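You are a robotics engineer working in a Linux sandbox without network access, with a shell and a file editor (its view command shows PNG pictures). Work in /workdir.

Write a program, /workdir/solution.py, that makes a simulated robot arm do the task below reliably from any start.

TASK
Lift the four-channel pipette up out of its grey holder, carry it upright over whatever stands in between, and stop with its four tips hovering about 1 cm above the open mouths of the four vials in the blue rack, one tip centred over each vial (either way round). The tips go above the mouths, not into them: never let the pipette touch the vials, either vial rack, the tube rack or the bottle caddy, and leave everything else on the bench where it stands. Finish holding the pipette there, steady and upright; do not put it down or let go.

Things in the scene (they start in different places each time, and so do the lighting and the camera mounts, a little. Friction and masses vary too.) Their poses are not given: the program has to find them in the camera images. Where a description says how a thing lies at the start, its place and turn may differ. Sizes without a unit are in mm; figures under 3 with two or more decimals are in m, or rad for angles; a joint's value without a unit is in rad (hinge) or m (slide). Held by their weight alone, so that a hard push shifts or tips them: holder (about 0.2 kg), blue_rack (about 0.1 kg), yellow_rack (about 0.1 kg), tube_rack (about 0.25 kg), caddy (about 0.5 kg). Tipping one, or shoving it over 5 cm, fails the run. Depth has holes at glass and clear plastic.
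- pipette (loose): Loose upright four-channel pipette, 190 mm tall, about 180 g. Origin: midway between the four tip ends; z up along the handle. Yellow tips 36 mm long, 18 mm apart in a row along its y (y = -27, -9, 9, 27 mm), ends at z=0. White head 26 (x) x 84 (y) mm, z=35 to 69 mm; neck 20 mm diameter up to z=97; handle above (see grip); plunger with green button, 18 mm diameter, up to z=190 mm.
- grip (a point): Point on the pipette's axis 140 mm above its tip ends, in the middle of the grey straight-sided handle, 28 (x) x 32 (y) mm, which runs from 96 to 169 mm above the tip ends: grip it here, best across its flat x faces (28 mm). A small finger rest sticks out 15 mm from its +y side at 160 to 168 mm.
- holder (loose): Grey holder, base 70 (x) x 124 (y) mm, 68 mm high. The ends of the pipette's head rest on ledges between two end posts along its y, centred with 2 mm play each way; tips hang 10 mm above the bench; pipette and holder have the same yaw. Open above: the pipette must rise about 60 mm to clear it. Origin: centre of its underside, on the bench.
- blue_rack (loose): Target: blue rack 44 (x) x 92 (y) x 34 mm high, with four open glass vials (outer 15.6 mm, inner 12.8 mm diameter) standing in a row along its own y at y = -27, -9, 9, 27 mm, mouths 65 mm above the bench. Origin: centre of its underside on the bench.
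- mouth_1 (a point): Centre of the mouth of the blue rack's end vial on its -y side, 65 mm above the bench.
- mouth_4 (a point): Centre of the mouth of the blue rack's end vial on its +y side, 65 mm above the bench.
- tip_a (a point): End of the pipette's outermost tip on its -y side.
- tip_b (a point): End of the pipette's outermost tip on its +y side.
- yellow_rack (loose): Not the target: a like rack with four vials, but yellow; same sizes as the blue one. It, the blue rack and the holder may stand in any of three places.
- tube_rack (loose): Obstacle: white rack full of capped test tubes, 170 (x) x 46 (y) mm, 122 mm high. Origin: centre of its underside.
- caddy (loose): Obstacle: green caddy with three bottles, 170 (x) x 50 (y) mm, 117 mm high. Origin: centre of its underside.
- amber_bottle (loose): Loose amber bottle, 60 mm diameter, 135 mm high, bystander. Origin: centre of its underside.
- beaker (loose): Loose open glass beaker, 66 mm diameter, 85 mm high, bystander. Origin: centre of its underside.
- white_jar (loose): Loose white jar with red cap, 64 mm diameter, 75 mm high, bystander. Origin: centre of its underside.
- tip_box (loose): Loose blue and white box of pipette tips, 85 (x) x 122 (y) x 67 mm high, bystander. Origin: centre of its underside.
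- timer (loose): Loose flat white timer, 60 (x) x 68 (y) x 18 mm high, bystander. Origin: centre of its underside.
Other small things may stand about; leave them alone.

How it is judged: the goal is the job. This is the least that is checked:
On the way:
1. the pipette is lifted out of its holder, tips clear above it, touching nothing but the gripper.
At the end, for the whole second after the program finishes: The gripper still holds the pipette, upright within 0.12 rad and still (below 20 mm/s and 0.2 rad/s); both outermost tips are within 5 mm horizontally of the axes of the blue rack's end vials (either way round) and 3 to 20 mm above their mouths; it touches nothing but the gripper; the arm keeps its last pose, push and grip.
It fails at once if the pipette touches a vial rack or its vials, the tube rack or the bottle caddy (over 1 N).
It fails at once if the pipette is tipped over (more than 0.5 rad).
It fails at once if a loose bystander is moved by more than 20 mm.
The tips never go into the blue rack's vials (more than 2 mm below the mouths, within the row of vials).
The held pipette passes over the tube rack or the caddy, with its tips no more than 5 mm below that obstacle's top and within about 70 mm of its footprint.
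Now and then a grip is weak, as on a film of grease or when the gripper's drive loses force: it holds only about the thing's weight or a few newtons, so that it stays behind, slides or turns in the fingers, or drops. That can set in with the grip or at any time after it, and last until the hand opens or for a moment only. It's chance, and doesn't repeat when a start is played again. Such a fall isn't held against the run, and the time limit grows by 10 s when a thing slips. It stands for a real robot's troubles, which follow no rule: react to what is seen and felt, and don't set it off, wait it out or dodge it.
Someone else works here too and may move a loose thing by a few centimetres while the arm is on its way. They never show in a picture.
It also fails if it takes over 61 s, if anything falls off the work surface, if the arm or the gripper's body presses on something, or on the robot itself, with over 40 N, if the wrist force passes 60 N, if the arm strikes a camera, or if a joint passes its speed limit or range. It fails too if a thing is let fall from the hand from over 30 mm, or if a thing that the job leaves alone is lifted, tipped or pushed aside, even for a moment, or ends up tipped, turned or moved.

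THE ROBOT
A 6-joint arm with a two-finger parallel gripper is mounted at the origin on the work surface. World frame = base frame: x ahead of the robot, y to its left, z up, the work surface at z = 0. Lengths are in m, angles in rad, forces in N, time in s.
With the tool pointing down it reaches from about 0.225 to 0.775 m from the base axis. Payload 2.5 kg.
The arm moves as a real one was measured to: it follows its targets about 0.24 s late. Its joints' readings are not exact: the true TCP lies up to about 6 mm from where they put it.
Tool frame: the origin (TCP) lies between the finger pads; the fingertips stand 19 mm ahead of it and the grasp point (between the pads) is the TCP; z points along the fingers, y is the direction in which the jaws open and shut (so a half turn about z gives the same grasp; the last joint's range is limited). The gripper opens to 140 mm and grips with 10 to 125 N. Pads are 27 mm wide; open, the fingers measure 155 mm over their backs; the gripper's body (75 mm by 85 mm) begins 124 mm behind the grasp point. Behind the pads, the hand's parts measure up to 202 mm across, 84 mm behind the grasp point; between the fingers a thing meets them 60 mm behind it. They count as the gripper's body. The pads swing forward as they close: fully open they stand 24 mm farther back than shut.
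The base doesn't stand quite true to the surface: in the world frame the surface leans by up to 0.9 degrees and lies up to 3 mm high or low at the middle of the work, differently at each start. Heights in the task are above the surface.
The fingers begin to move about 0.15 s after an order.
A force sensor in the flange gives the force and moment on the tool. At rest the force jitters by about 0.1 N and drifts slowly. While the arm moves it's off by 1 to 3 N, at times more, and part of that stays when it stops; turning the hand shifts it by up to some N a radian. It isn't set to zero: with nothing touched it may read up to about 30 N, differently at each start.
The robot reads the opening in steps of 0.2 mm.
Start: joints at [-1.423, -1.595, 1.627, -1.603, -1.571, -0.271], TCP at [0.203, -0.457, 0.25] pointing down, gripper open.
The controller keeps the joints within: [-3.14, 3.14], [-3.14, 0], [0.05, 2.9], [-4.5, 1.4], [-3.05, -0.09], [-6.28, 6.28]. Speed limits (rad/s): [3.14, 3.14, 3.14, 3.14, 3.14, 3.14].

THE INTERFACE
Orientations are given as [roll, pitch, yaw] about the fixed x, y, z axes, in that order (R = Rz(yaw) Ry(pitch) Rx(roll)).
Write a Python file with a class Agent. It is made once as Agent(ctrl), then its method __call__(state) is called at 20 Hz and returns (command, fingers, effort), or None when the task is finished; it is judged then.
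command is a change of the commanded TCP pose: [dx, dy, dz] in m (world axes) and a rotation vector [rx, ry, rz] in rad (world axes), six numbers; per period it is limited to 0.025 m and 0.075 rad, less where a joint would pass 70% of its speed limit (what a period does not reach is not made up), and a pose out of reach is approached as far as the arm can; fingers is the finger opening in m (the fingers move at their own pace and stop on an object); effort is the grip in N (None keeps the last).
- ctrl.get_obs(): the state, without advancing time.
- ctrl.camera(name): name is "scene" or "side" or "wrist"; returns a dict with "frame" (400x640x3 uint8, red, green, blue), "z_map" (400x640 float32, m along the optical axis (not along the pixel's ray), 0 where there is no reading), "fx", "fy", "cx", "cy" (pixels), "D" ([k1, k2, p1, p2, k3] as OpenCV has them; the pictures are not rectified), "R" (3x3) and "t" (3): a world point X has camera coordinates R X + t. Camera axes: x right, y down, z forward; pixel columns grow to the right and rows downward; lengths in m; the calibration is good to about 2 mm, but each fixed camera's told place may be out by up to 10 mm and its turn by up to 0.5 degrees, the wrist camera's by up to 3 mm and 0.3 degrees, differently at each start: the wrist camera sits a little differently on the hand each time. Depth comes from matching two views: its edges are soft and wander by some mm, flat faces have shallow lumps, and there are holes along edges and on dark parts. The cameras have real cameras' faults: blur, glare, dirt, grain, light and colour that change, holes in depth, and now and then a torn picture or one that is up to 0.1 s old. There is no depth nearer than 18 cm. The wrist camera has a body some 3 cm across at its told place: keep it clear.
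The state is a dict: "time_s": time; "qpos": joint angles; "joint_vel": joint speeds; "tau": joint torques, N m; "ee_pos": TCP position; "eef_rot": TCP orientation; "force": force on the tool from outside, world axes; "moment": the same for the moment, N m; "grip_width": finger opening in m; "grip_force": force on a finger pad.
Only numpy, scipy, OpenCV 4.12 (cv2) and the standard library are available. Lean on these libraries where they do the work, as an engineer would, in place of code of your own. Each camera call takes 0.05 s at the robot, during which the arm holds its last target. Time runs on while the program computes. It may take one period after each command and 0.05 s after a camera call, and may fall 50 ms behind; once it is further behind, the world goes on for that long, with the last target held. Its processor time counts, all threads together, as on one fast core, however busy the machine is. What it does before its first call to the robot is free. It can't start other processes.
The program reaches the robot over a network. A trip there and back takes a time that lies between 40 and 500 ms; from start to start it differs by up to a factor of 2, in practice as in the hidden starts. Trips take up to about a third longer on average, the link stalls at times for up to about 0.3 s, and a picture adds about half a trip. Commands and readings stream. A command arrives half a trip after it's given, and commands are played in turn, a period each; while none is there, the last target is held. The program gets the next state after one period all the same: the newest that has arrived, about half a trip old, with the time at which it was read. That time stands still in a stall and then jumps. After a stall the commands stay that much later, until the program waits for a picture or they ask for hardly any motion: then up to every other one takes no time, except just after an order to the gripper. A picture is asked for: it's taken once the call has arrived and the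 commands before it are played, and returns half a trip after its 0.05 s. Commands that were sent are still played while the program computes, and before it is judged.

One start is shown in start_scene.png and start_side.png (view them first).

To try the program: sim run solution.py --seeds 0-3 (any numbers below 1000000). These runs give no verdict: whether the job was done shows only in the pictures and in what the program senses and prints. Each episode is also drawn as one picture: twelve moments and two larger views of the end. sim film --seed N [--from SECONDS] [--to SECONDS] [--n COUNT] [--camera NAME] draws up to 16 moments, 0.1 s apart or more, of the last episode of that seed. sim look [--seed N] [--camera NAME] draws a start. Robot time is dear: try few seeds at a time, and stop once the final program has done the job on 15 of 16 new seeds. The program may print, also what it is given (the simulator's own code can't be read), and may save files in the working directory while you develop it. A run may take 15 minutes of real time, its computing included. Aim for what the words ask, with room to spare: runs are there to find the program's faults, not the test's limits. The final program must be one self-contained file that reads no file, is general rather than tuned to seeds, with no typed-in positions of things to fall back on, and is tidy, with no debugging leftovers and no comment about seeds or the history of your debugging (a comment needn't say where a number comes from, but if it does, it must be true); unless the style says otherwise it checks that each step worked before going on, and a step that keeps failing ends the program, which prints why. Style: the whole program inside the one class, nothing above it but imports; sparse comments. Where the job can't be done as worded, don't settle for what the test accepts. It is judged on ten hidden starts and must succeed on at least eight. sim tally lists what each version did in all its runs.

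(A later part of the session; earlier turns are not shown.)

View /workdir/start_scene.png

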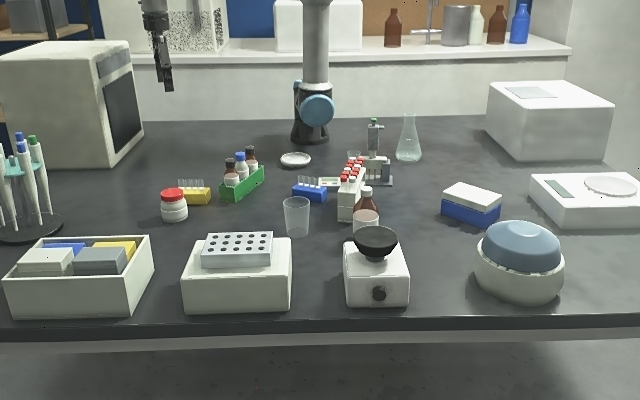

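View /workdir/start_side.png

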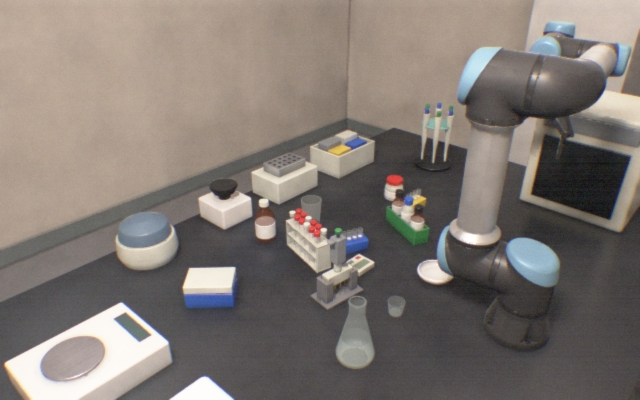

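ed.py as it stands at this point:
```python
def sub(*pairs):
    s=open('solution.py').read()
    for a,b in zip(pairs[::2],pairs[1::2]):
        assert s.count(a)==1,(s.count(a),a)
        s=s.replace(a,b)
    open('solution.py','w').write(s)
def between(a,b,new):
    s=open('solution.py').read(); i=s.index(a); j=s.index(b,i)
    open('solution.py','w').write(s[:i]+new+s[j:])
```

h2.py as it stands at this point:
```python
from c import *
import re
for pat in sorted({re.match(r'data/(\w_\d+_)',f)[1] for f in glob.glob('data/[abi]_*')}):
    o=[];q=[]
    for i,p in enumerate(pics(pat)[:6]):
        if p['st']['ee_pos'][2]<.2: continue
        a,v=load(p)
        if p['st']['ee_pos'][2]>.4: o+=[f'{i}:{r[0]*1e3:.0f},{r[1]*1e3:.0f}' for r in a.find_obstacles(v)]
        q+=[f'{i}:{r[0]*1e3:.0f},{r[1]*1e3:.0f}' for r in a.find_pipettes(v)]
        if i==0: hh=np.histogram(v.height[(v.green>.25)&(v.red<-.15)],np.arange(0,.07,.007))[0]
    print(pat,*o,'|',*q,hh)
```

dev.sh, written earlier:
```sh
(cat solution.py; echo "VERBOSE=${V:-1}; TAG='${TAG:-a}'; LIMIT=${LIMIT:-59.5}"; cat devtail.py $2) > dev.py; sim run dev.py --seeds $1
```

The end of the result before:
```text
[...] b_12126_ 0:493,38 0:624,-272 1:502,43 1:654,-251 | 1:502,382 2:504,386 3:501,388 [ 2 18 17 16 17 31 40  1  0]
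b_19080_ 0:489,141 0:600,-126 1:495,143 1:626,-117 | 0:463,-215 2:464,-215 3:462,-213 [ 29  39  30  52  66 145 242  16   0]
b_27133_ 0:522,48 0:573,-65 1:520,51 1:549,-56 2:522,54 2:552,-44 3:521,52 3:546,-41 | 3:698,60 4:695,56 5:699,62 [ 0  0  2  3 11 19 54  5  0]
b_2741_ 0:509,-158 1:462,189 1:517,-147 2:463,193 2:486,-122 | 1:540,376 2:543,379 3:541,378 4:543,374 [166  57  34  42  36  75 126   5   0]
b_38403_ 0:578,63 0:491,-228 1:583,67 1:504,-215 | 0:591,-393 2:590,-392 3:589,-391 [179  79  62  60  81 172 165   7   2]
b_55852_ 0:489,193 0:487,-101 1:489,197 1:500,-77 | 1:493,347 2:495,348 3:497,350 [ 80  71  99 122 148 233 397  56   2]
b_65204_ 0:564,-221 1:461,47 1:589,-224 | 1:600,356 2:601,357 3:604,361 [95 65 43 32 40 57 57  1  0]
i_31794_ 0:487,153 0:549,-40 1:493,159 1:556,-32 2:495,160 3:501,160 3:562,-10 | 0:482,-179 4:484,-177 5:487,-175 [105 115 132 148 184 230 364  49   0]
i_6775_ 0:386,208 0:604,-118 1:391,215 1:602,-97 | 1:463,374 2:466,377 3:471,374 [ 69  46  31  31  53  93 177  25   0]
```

```bash
cd /workdir; python3 - <<'E'
from ed import *
between("        walls = ","        clouds =","        walls = (view.green > 0.2) & (abs(view.blue) < 0.35) & (abs(view.height - 0.042) < 0.014)\n")
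E
python3 h2.py | cut -d'|' -f1; sim run solution.py --seeds 100-107; sim film --seed 100 --from 20 --n 1 --camera scene
```

```text
a_14554_ 0:610,125 0:402,-170 1:613,125 1:407,-160 
a_20304_ 0:622,220 0:446,-264 
a_21609_ 0:461,209 0:528,-221 1:469,214 1:537,-207 
a_24471_ 0:572,-34 1:442,52 1:576,-27 
a_3021_ 0:420,192 0:457,-90 1:424,195 1:463,-65 
a_39452_ 0:422,221 0:437,-260 1:427,226 1:443,-247 2:433,226 2:405,-227 
b_10934_ 0:537,-176 
b_12126_ 0:493,38 0:623,-274 1:502,43 1:661,-250 
b_19080_ 0:489,141 0:600,-126 1:495,143 1:625,-116 
b_27133_ 0:522,48 0:571,-65 1:520,51 1:549,-53 2:522,54 2:551,-46 3:521,52 3:545,-42 
b_2741_ 0:510,-158 1:462,189 1:519,-147 2:463,193 2:492,-123 
b_38403_ 0:578,63 0:491,-230 1:583,67 1:504,-214 
b_55852_ 0:489,193 0:487,-101 1:489,197 1:500,-78 
b_65204_ 0:563,-226 1:461,47 1:588,-224 
i_31794_ 0:487,153 0:548,-40 1:493,159 1:558,-32 2:495,160 3:501,160 3:555,-16 
i_6775_ 0:386,208 0:603,-119 1:391,215 1:610,-98 
seed 100: ran (26.38 s)
  peaks (forces smoothed over 0.04 s; joint_speed as a share of its limit): {'wrist_N': 3.02, 'joint_speed': 0.42}
  printed:
    Done: the tips hover over the blue rack's vials.
seed 101: ran (22.17 s)
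  peaks (forces smoothed over 0.04 s; joint_speed as a share of its limit): {'wrist_N': 3.62, 'joint_speed': 0.42}
  printed:
    Done: the tips hover over the blue rack's vials.
seed 102: ran (30.04 s)
  peaks (forces smoothed over 0.04 s; joint_speed as a share of its limit): {'wrist_N': 2.75, 'joint_speed': 0.42}; upsets: ['blue_rack was moved 26 mm at 20.5 s']
  printed:
    Done: the tips hover over the blue rack's vials.
seed 103: ran (32.52 s)
  peaks (forces smoothed over 0.04 s; joint_speed as a share of its limit): {'wrist_N': 3.84, 'joint_speed': 0.42}; upsets: ['blue_rack was moved 18 mm at 22.7 s']
  printed:
    Done: the tips hover over the blue rack's vials.
seed 104: ran (24.65 s)
  peaks (forces smoothed over 0.04 s; joint_speed as a share of its limit): {'wrist_N': 3.14, 'joint_speed': 0.42}
  printed:
    Done: the tips hover over the blue rack's vials.
seed 105: ran (41.15 s)
  peaks (forces smoothed over 0.04 s; joint_speed as a share of its limit): {'wrist_N': 3.04, 'joint_speed': 0.42}; upsets: ['blue_rack was moved 29 mm at 28.2 s']
  printed:
    Done: the tips hover over the blue rack's vials.
seed 106: ran (27.34 s)
  peaks (forces smoothed over 0.04 s; joint_speed as a share of its limit): {'wrist_N': 3.77, 'joint_speed': 0.42}
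  printed:
    Done: the tips hover over the blue rack's vials.
seed 107: ran (27.18 s)
  peaks (forces smoothed over 0.04 s; joint_speed as a share of its limit): {'wrist_N': 3.28, 'joint_speed': 0.42}
  printed:
    The pipette has slipped.
    Done: the tips hover over the blue rack's vials.
seed 100 drawn, picture: /workdir/pics/film_34_100.png
seed 101 drawn, picture: /workdir/pics/film_34_101.png
seed 102 drawn, picture: /workdir/pics/film_34_102.png
seed 103 drawn, picture: /workdir/pics/film_34_103.png
seed 104 drawn, picture: /workdir/pics/film_34_104.png
seed 105 drawn, picture: /workdir/pics/film_34_105.png
seed 106 drawn, picture: /workdir/pics/film_34_106.png
seed 107 drawn, picture: /workdir/pics/film_34_107.png
8 run
picture: /workdir/pics/part_0_100.png
```

```bash
cd /workdir; sim run solution.py --seeds 108-115 | grep -v drawn; sim film --seed 105 --n 16 --camera wrist; python3 -c "
import cv2;print(cv2.imread('pics/part_0_100.png').shape)"; ls pics | tail -30
```

```text
seed 108: ran (28.42 s, 0.05 s of it while the program computed)
  peaks (forces smoothed over 0.04 s; joint_speed as a share of its limit): {'wrist_N': 3.27, 'joint_speed': 0.44}; upsets: ['blue_rack was moved 27 mm at 18.6 s']
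  printed:
    Done: the tips hover over the blue rack's vials.
seed 109: ran (26.94 s)
  peaks (forces smoothed over 0.04 s; joint_speed as a share of its limit): {'wrist_N': 3.66, 'joint_speed': 0.56}
  printed:
    Done: the tips hover over the blue rack's vials.
seed 110: ran (26.66 s)
  peaks (forces smoothed over 0.04 s; joint_speed as a share of its limit): {'wrist_N': 4.2, 'joint_speed': 0.42}
  printed:
    Done: the tips hover over the blue rack's vials.
seed 111: ran (24.33 s)
  peaks (forces smoothed over 0.04 s; joint_speed as a share of its limit): {'wrist_N': 3.17, 'joint_speed': 0.42}
  printed:
    Done: the tips hover over the blue rack's vials.
seed 112: ran (25.78 s)
  peaks (forces smoothed over 0.04 s; joint_speed as a share of its limit): {'wrist_N': 3.72, 'joint_speed': 0.42}
  printed:
    Done: the tips hover over the blue rack's vials.
seed 113: ran (23.24 s)
  peaks (forces smoothed over 0.04 s; joint_speed as a share of its limit): {'wrist_N': 2.98, 'joint_speed': 0.42}
  printed:
    Done: the tips hover over the blue rack's vials.
seed 114: ran (24.59 s)
  peaks (forces smoothed over 0.04 s; joint_speed as a share of its limit): {'wrist_N': 3.11, 'joint_speed': 0.42}
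  printed:
    Done: the tips hover over the blue rack's vials.
seed 115: ran (32.42 s)
  peaks (forces smoothed over 0.04 s; joint_speed as a share of its limit): {'wrist_N': 2.71, 'joint_speed': 0.42}
  printed:
    Done: the tips hover over the blue rack's vials.
8 run
picture: /workdir/pics/part_1_105.png
(450, 1200, 3)
film_34_101.png
film_34_102.png
film_34_103.png
film_34_104.png
film_34_105.png
film_34_106.png
film_34_107.png
film_3_1.png
film_3_2.png
film_42_108.png
film_42_109.png
film_42_110.png
film_42_111.png
film_42_112.png
film_42_113.png
film_42_114.png
film_42_115.png
film_7_3.png
film_7_4.png
film_7_5.png
film_7_6.png
look_1.png
look_2.png
look_3.png
look_4.png
look_5.png
look_6.png
look_7.png
part_0_100.png
part_1_105.png
```

```bash
cd /workdir; python3 - <<'E'
import cv2,glob,numpy as np
T=[]
for s in range(100,116):
    im=cv2.imread(glob.glob(f'pics/film_*_{s}.png')[0])[675:]
    w=cv2.resize(im[140:340,270:400],(260,400)); sd=cv2.resize(im[150:350,740:1090],(700,400),interpolation=cv2.INTER_LANCZOS4)
    t=np.hstack([w,sd]); cv2.putText(t,str(s),(4,22),0,.8,(0,255,255),2); T.append(t)
for k,n in ((0,'m.png'),(8,'m2.png')): cv2.imwrite(n,np.vstack([np.hstack(T[i:i+2]) for i in range(k,k+8,2)]))
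E
```

View /workdir/m.png

View /workdir/m2.png

View /workdir/pics/part_1_105.png

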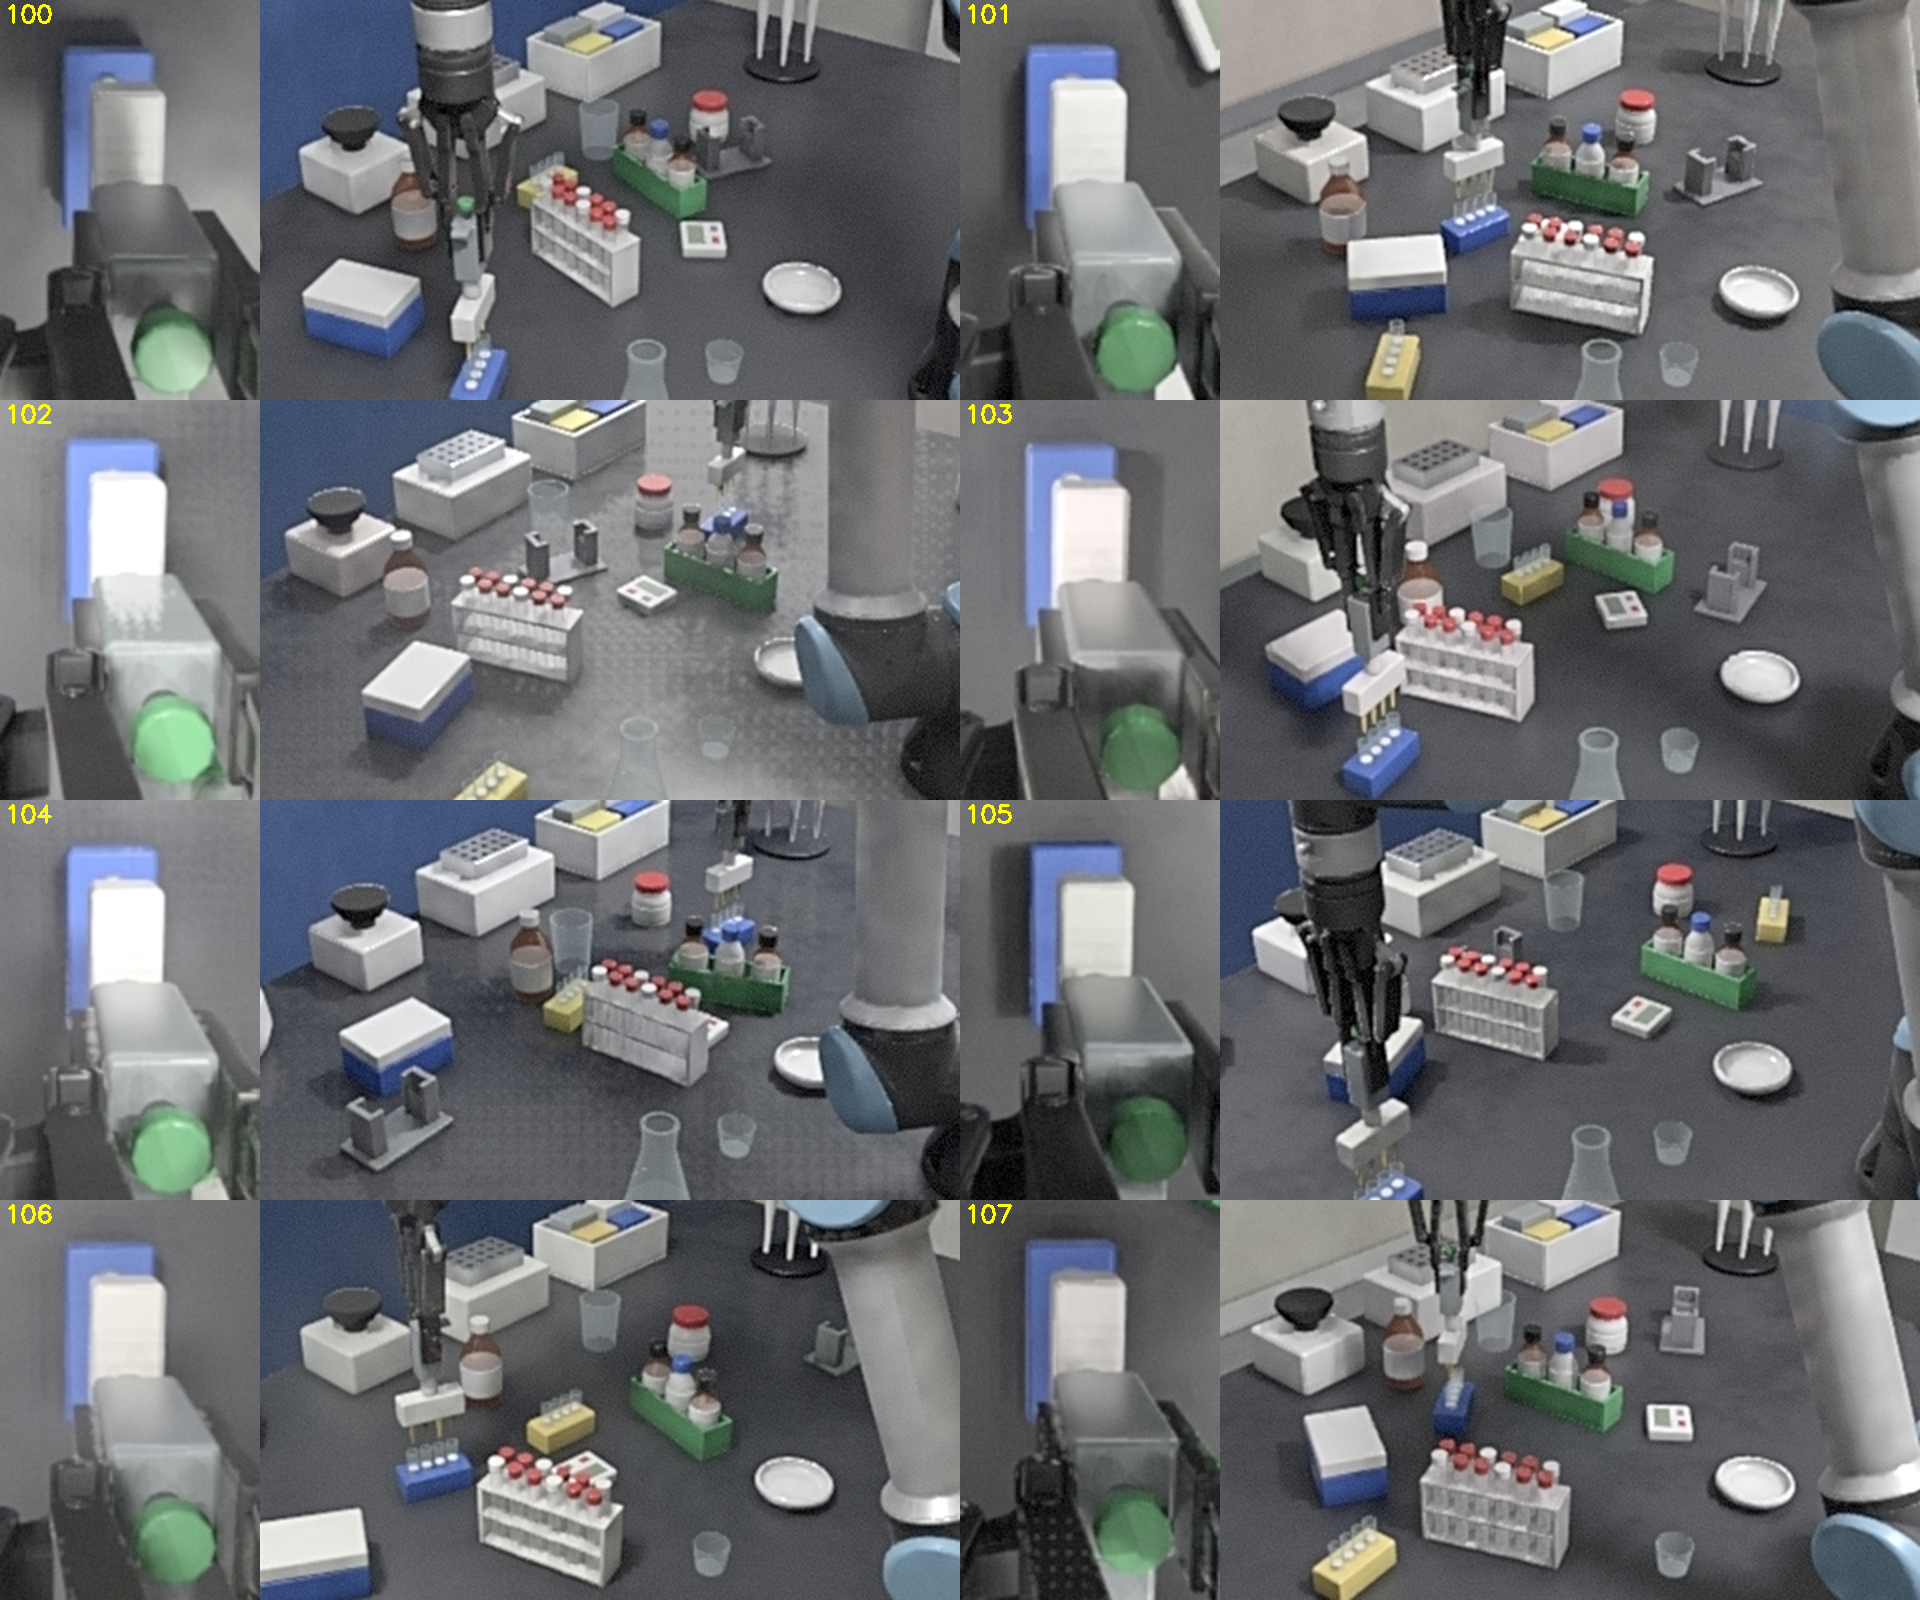

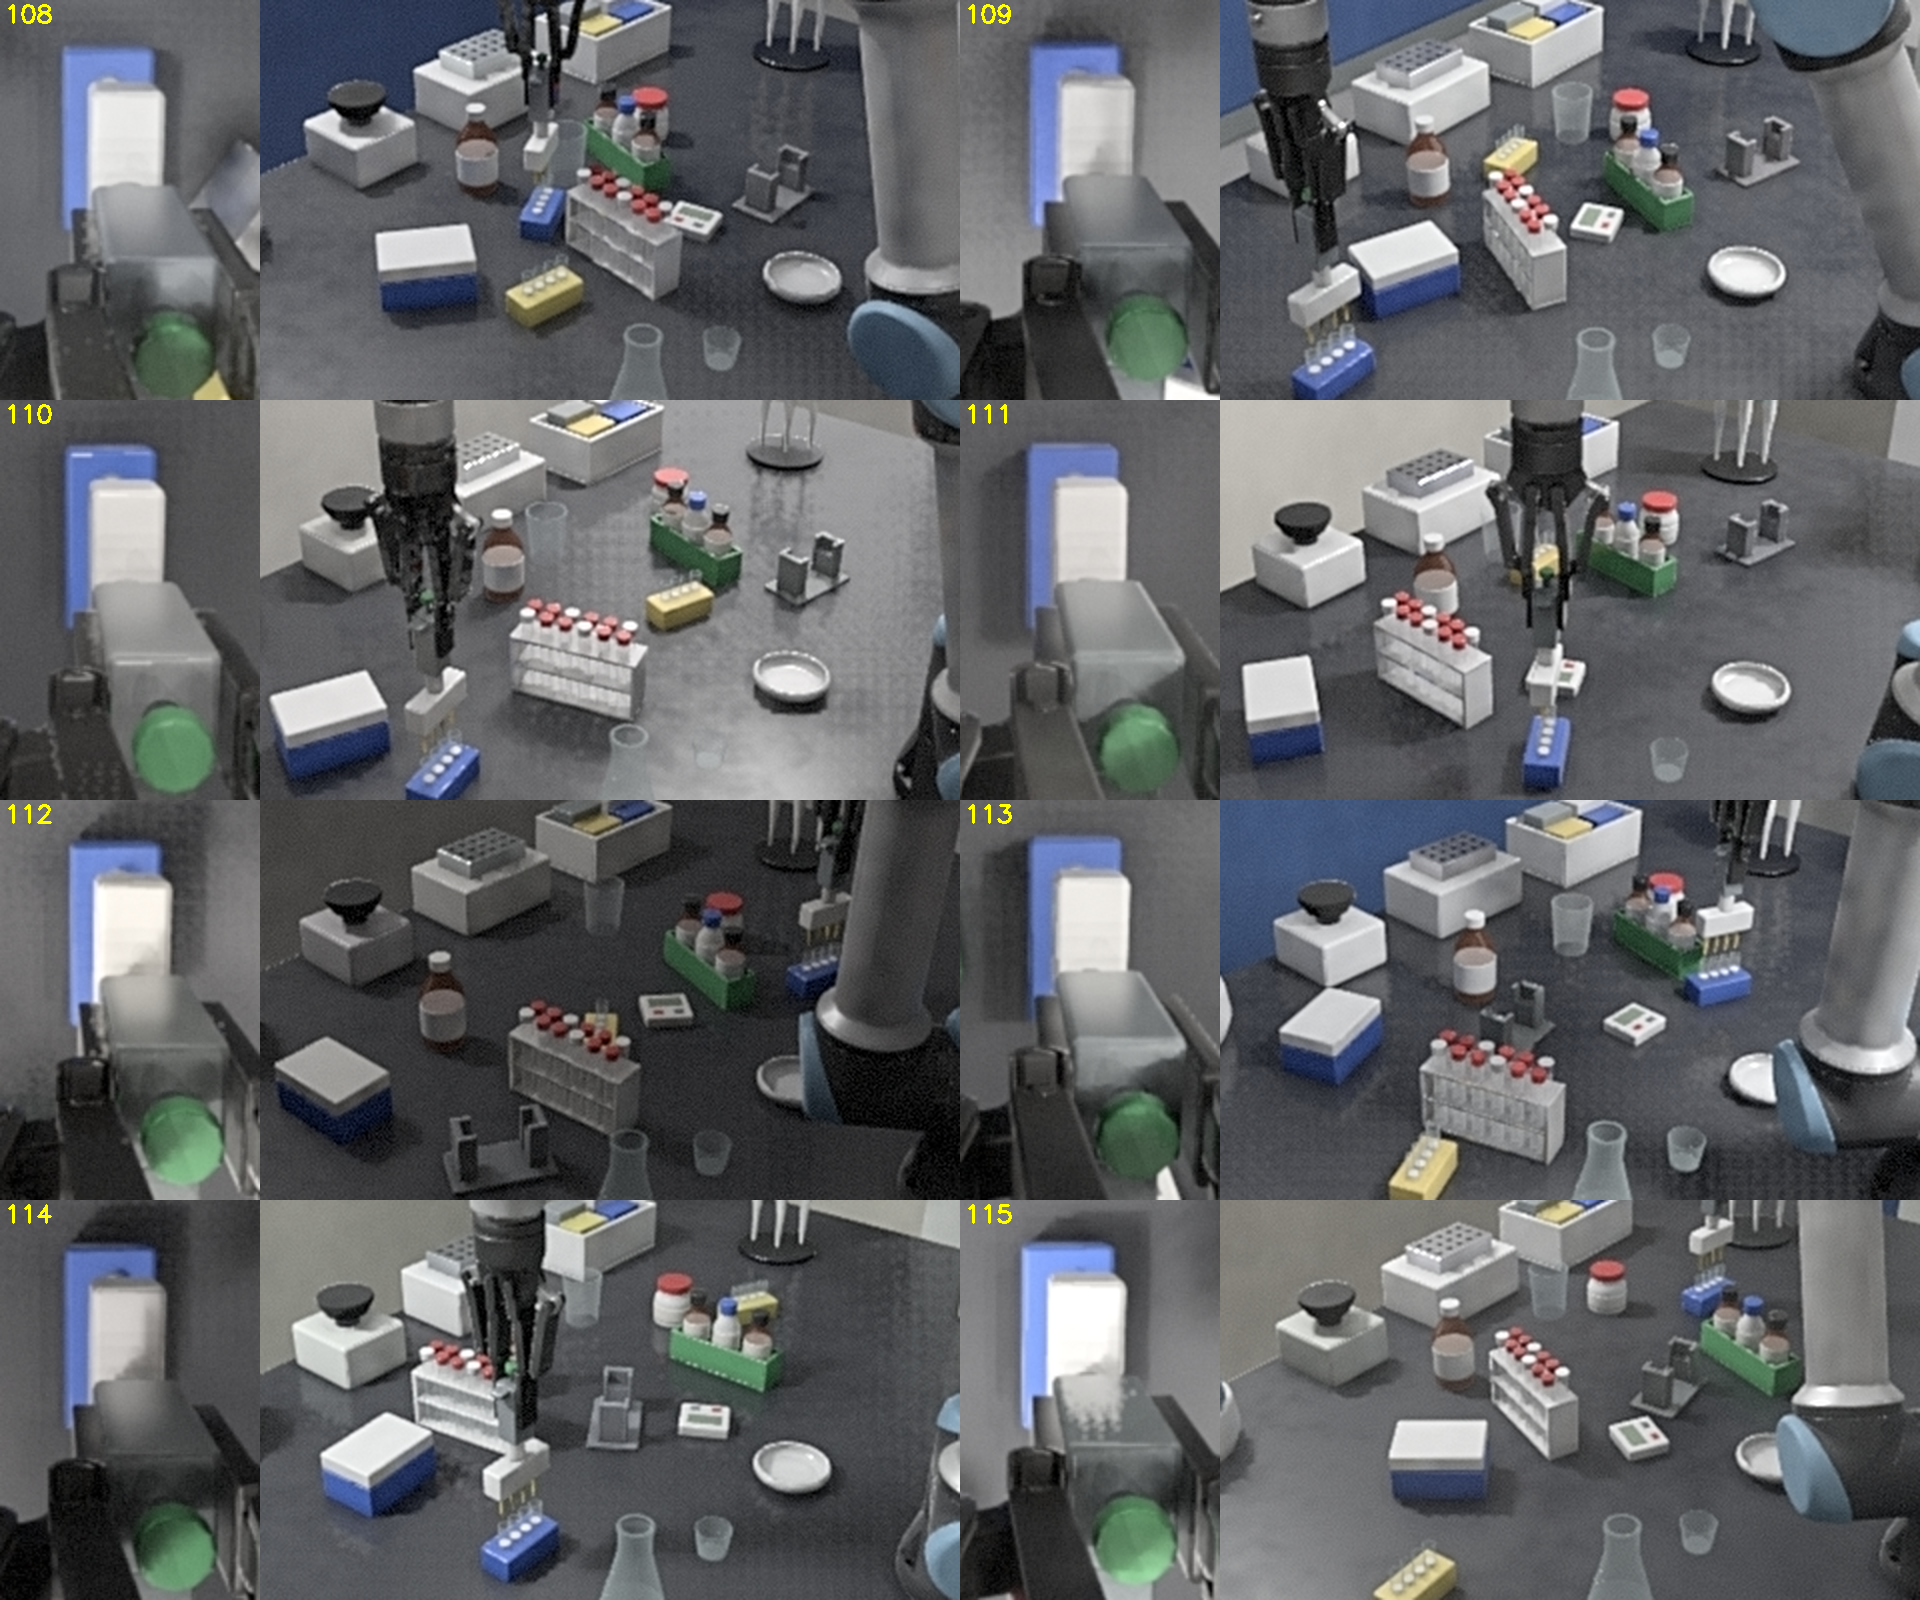

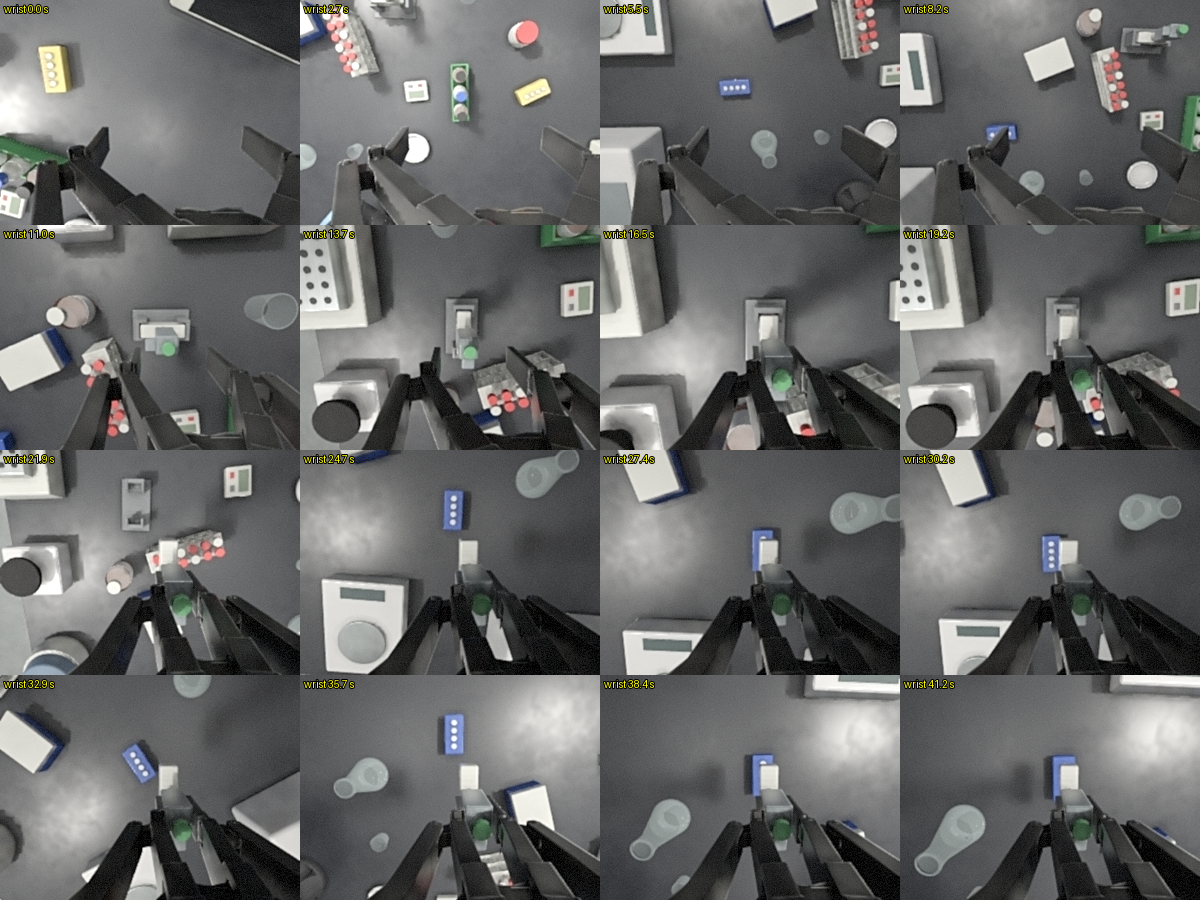

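```bash
cd /workdir; sim tally; grep -n -i "dbg\|seed\|pickle\|open(" solution.py; python3 -c "
import ast;print([type(n).__name__ for n in ast.parse(open('solution.py').read()).body])"; rm -rf data __pycache__; mkdir -p dev; mv [a-k].py h2.py v.py ed.py end.py off.py probe*.py dev.py dev.sh devtail.py inj*.py m*.png 2278.png 4818.png dev/; ls
```

```text
version 1, probe.py: 1 runs, on seeds 1; peak wrist force 1 N, highest fall 0 mm, largest shift of a thing to be left alone 0 mm
version 2, probe2.py: 2 runs, on seeds 1-2; peak wrist force 5 N, highest fall 0 mm, largest shift of a thing to be left alone 0 mm
version 3, dev.py: 4 runs, on seeds 3-6; peak wrist force 5 N, highest fall 0 mm, largest shift of a thing to be left alone 0 mm
version 4, dev.py: 6 runs, on seeds 6-11; peak wrist force 5 N, highest fall 0 mm, largest shift of a thing to be left alone 0 mm
version 5, dev.py: 1 runs, on seeds 12; peak wrist force 4 N, highest fall 0 mm, largest shift of a thing to be left alone 0 mm
version 6, dev.py: 1 runs, on seeds 13; peak wrist force 4 N, highest fall 1 mm, largest shift of a thing to be left alone 0 mm
version 7, dev.py: 1 runs, on seeds 14; peak wrist force 3 N, highest fall 3 mm, largest shift of a thing to be left alone 0 mm
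version 8, dev.py: 8 runs, on seeds 20-27; peak wrist force 4 N, highest fall 0 mm, largest shift of a thing to be left alone 0 mm
version 9, dev.py: 1 runs, on seeds 15; peak wrist force 4 N, highest fall 16 mm, largest shift of a thing to be left alone 0 mm
version 10, dev.py: 1 runs, on seeds 16; peak wrist force 4 N, highest fall 114 mm, largest shift of a thing to be left alone 2 mm
version 11, solution.py as it stands: 16 runs, on seeds 100-115; peak wrist force 4 N, highest fall 0 mm, largest shift of a thing to be left alone 0 mm
['ImportFrom', 'Import', 'Import', 'ImportFrom', 'ImportFrom', 'ImportFrom', 'ClassDef']
dev
pics
solution.py
start_scene.png
start_side.png
```

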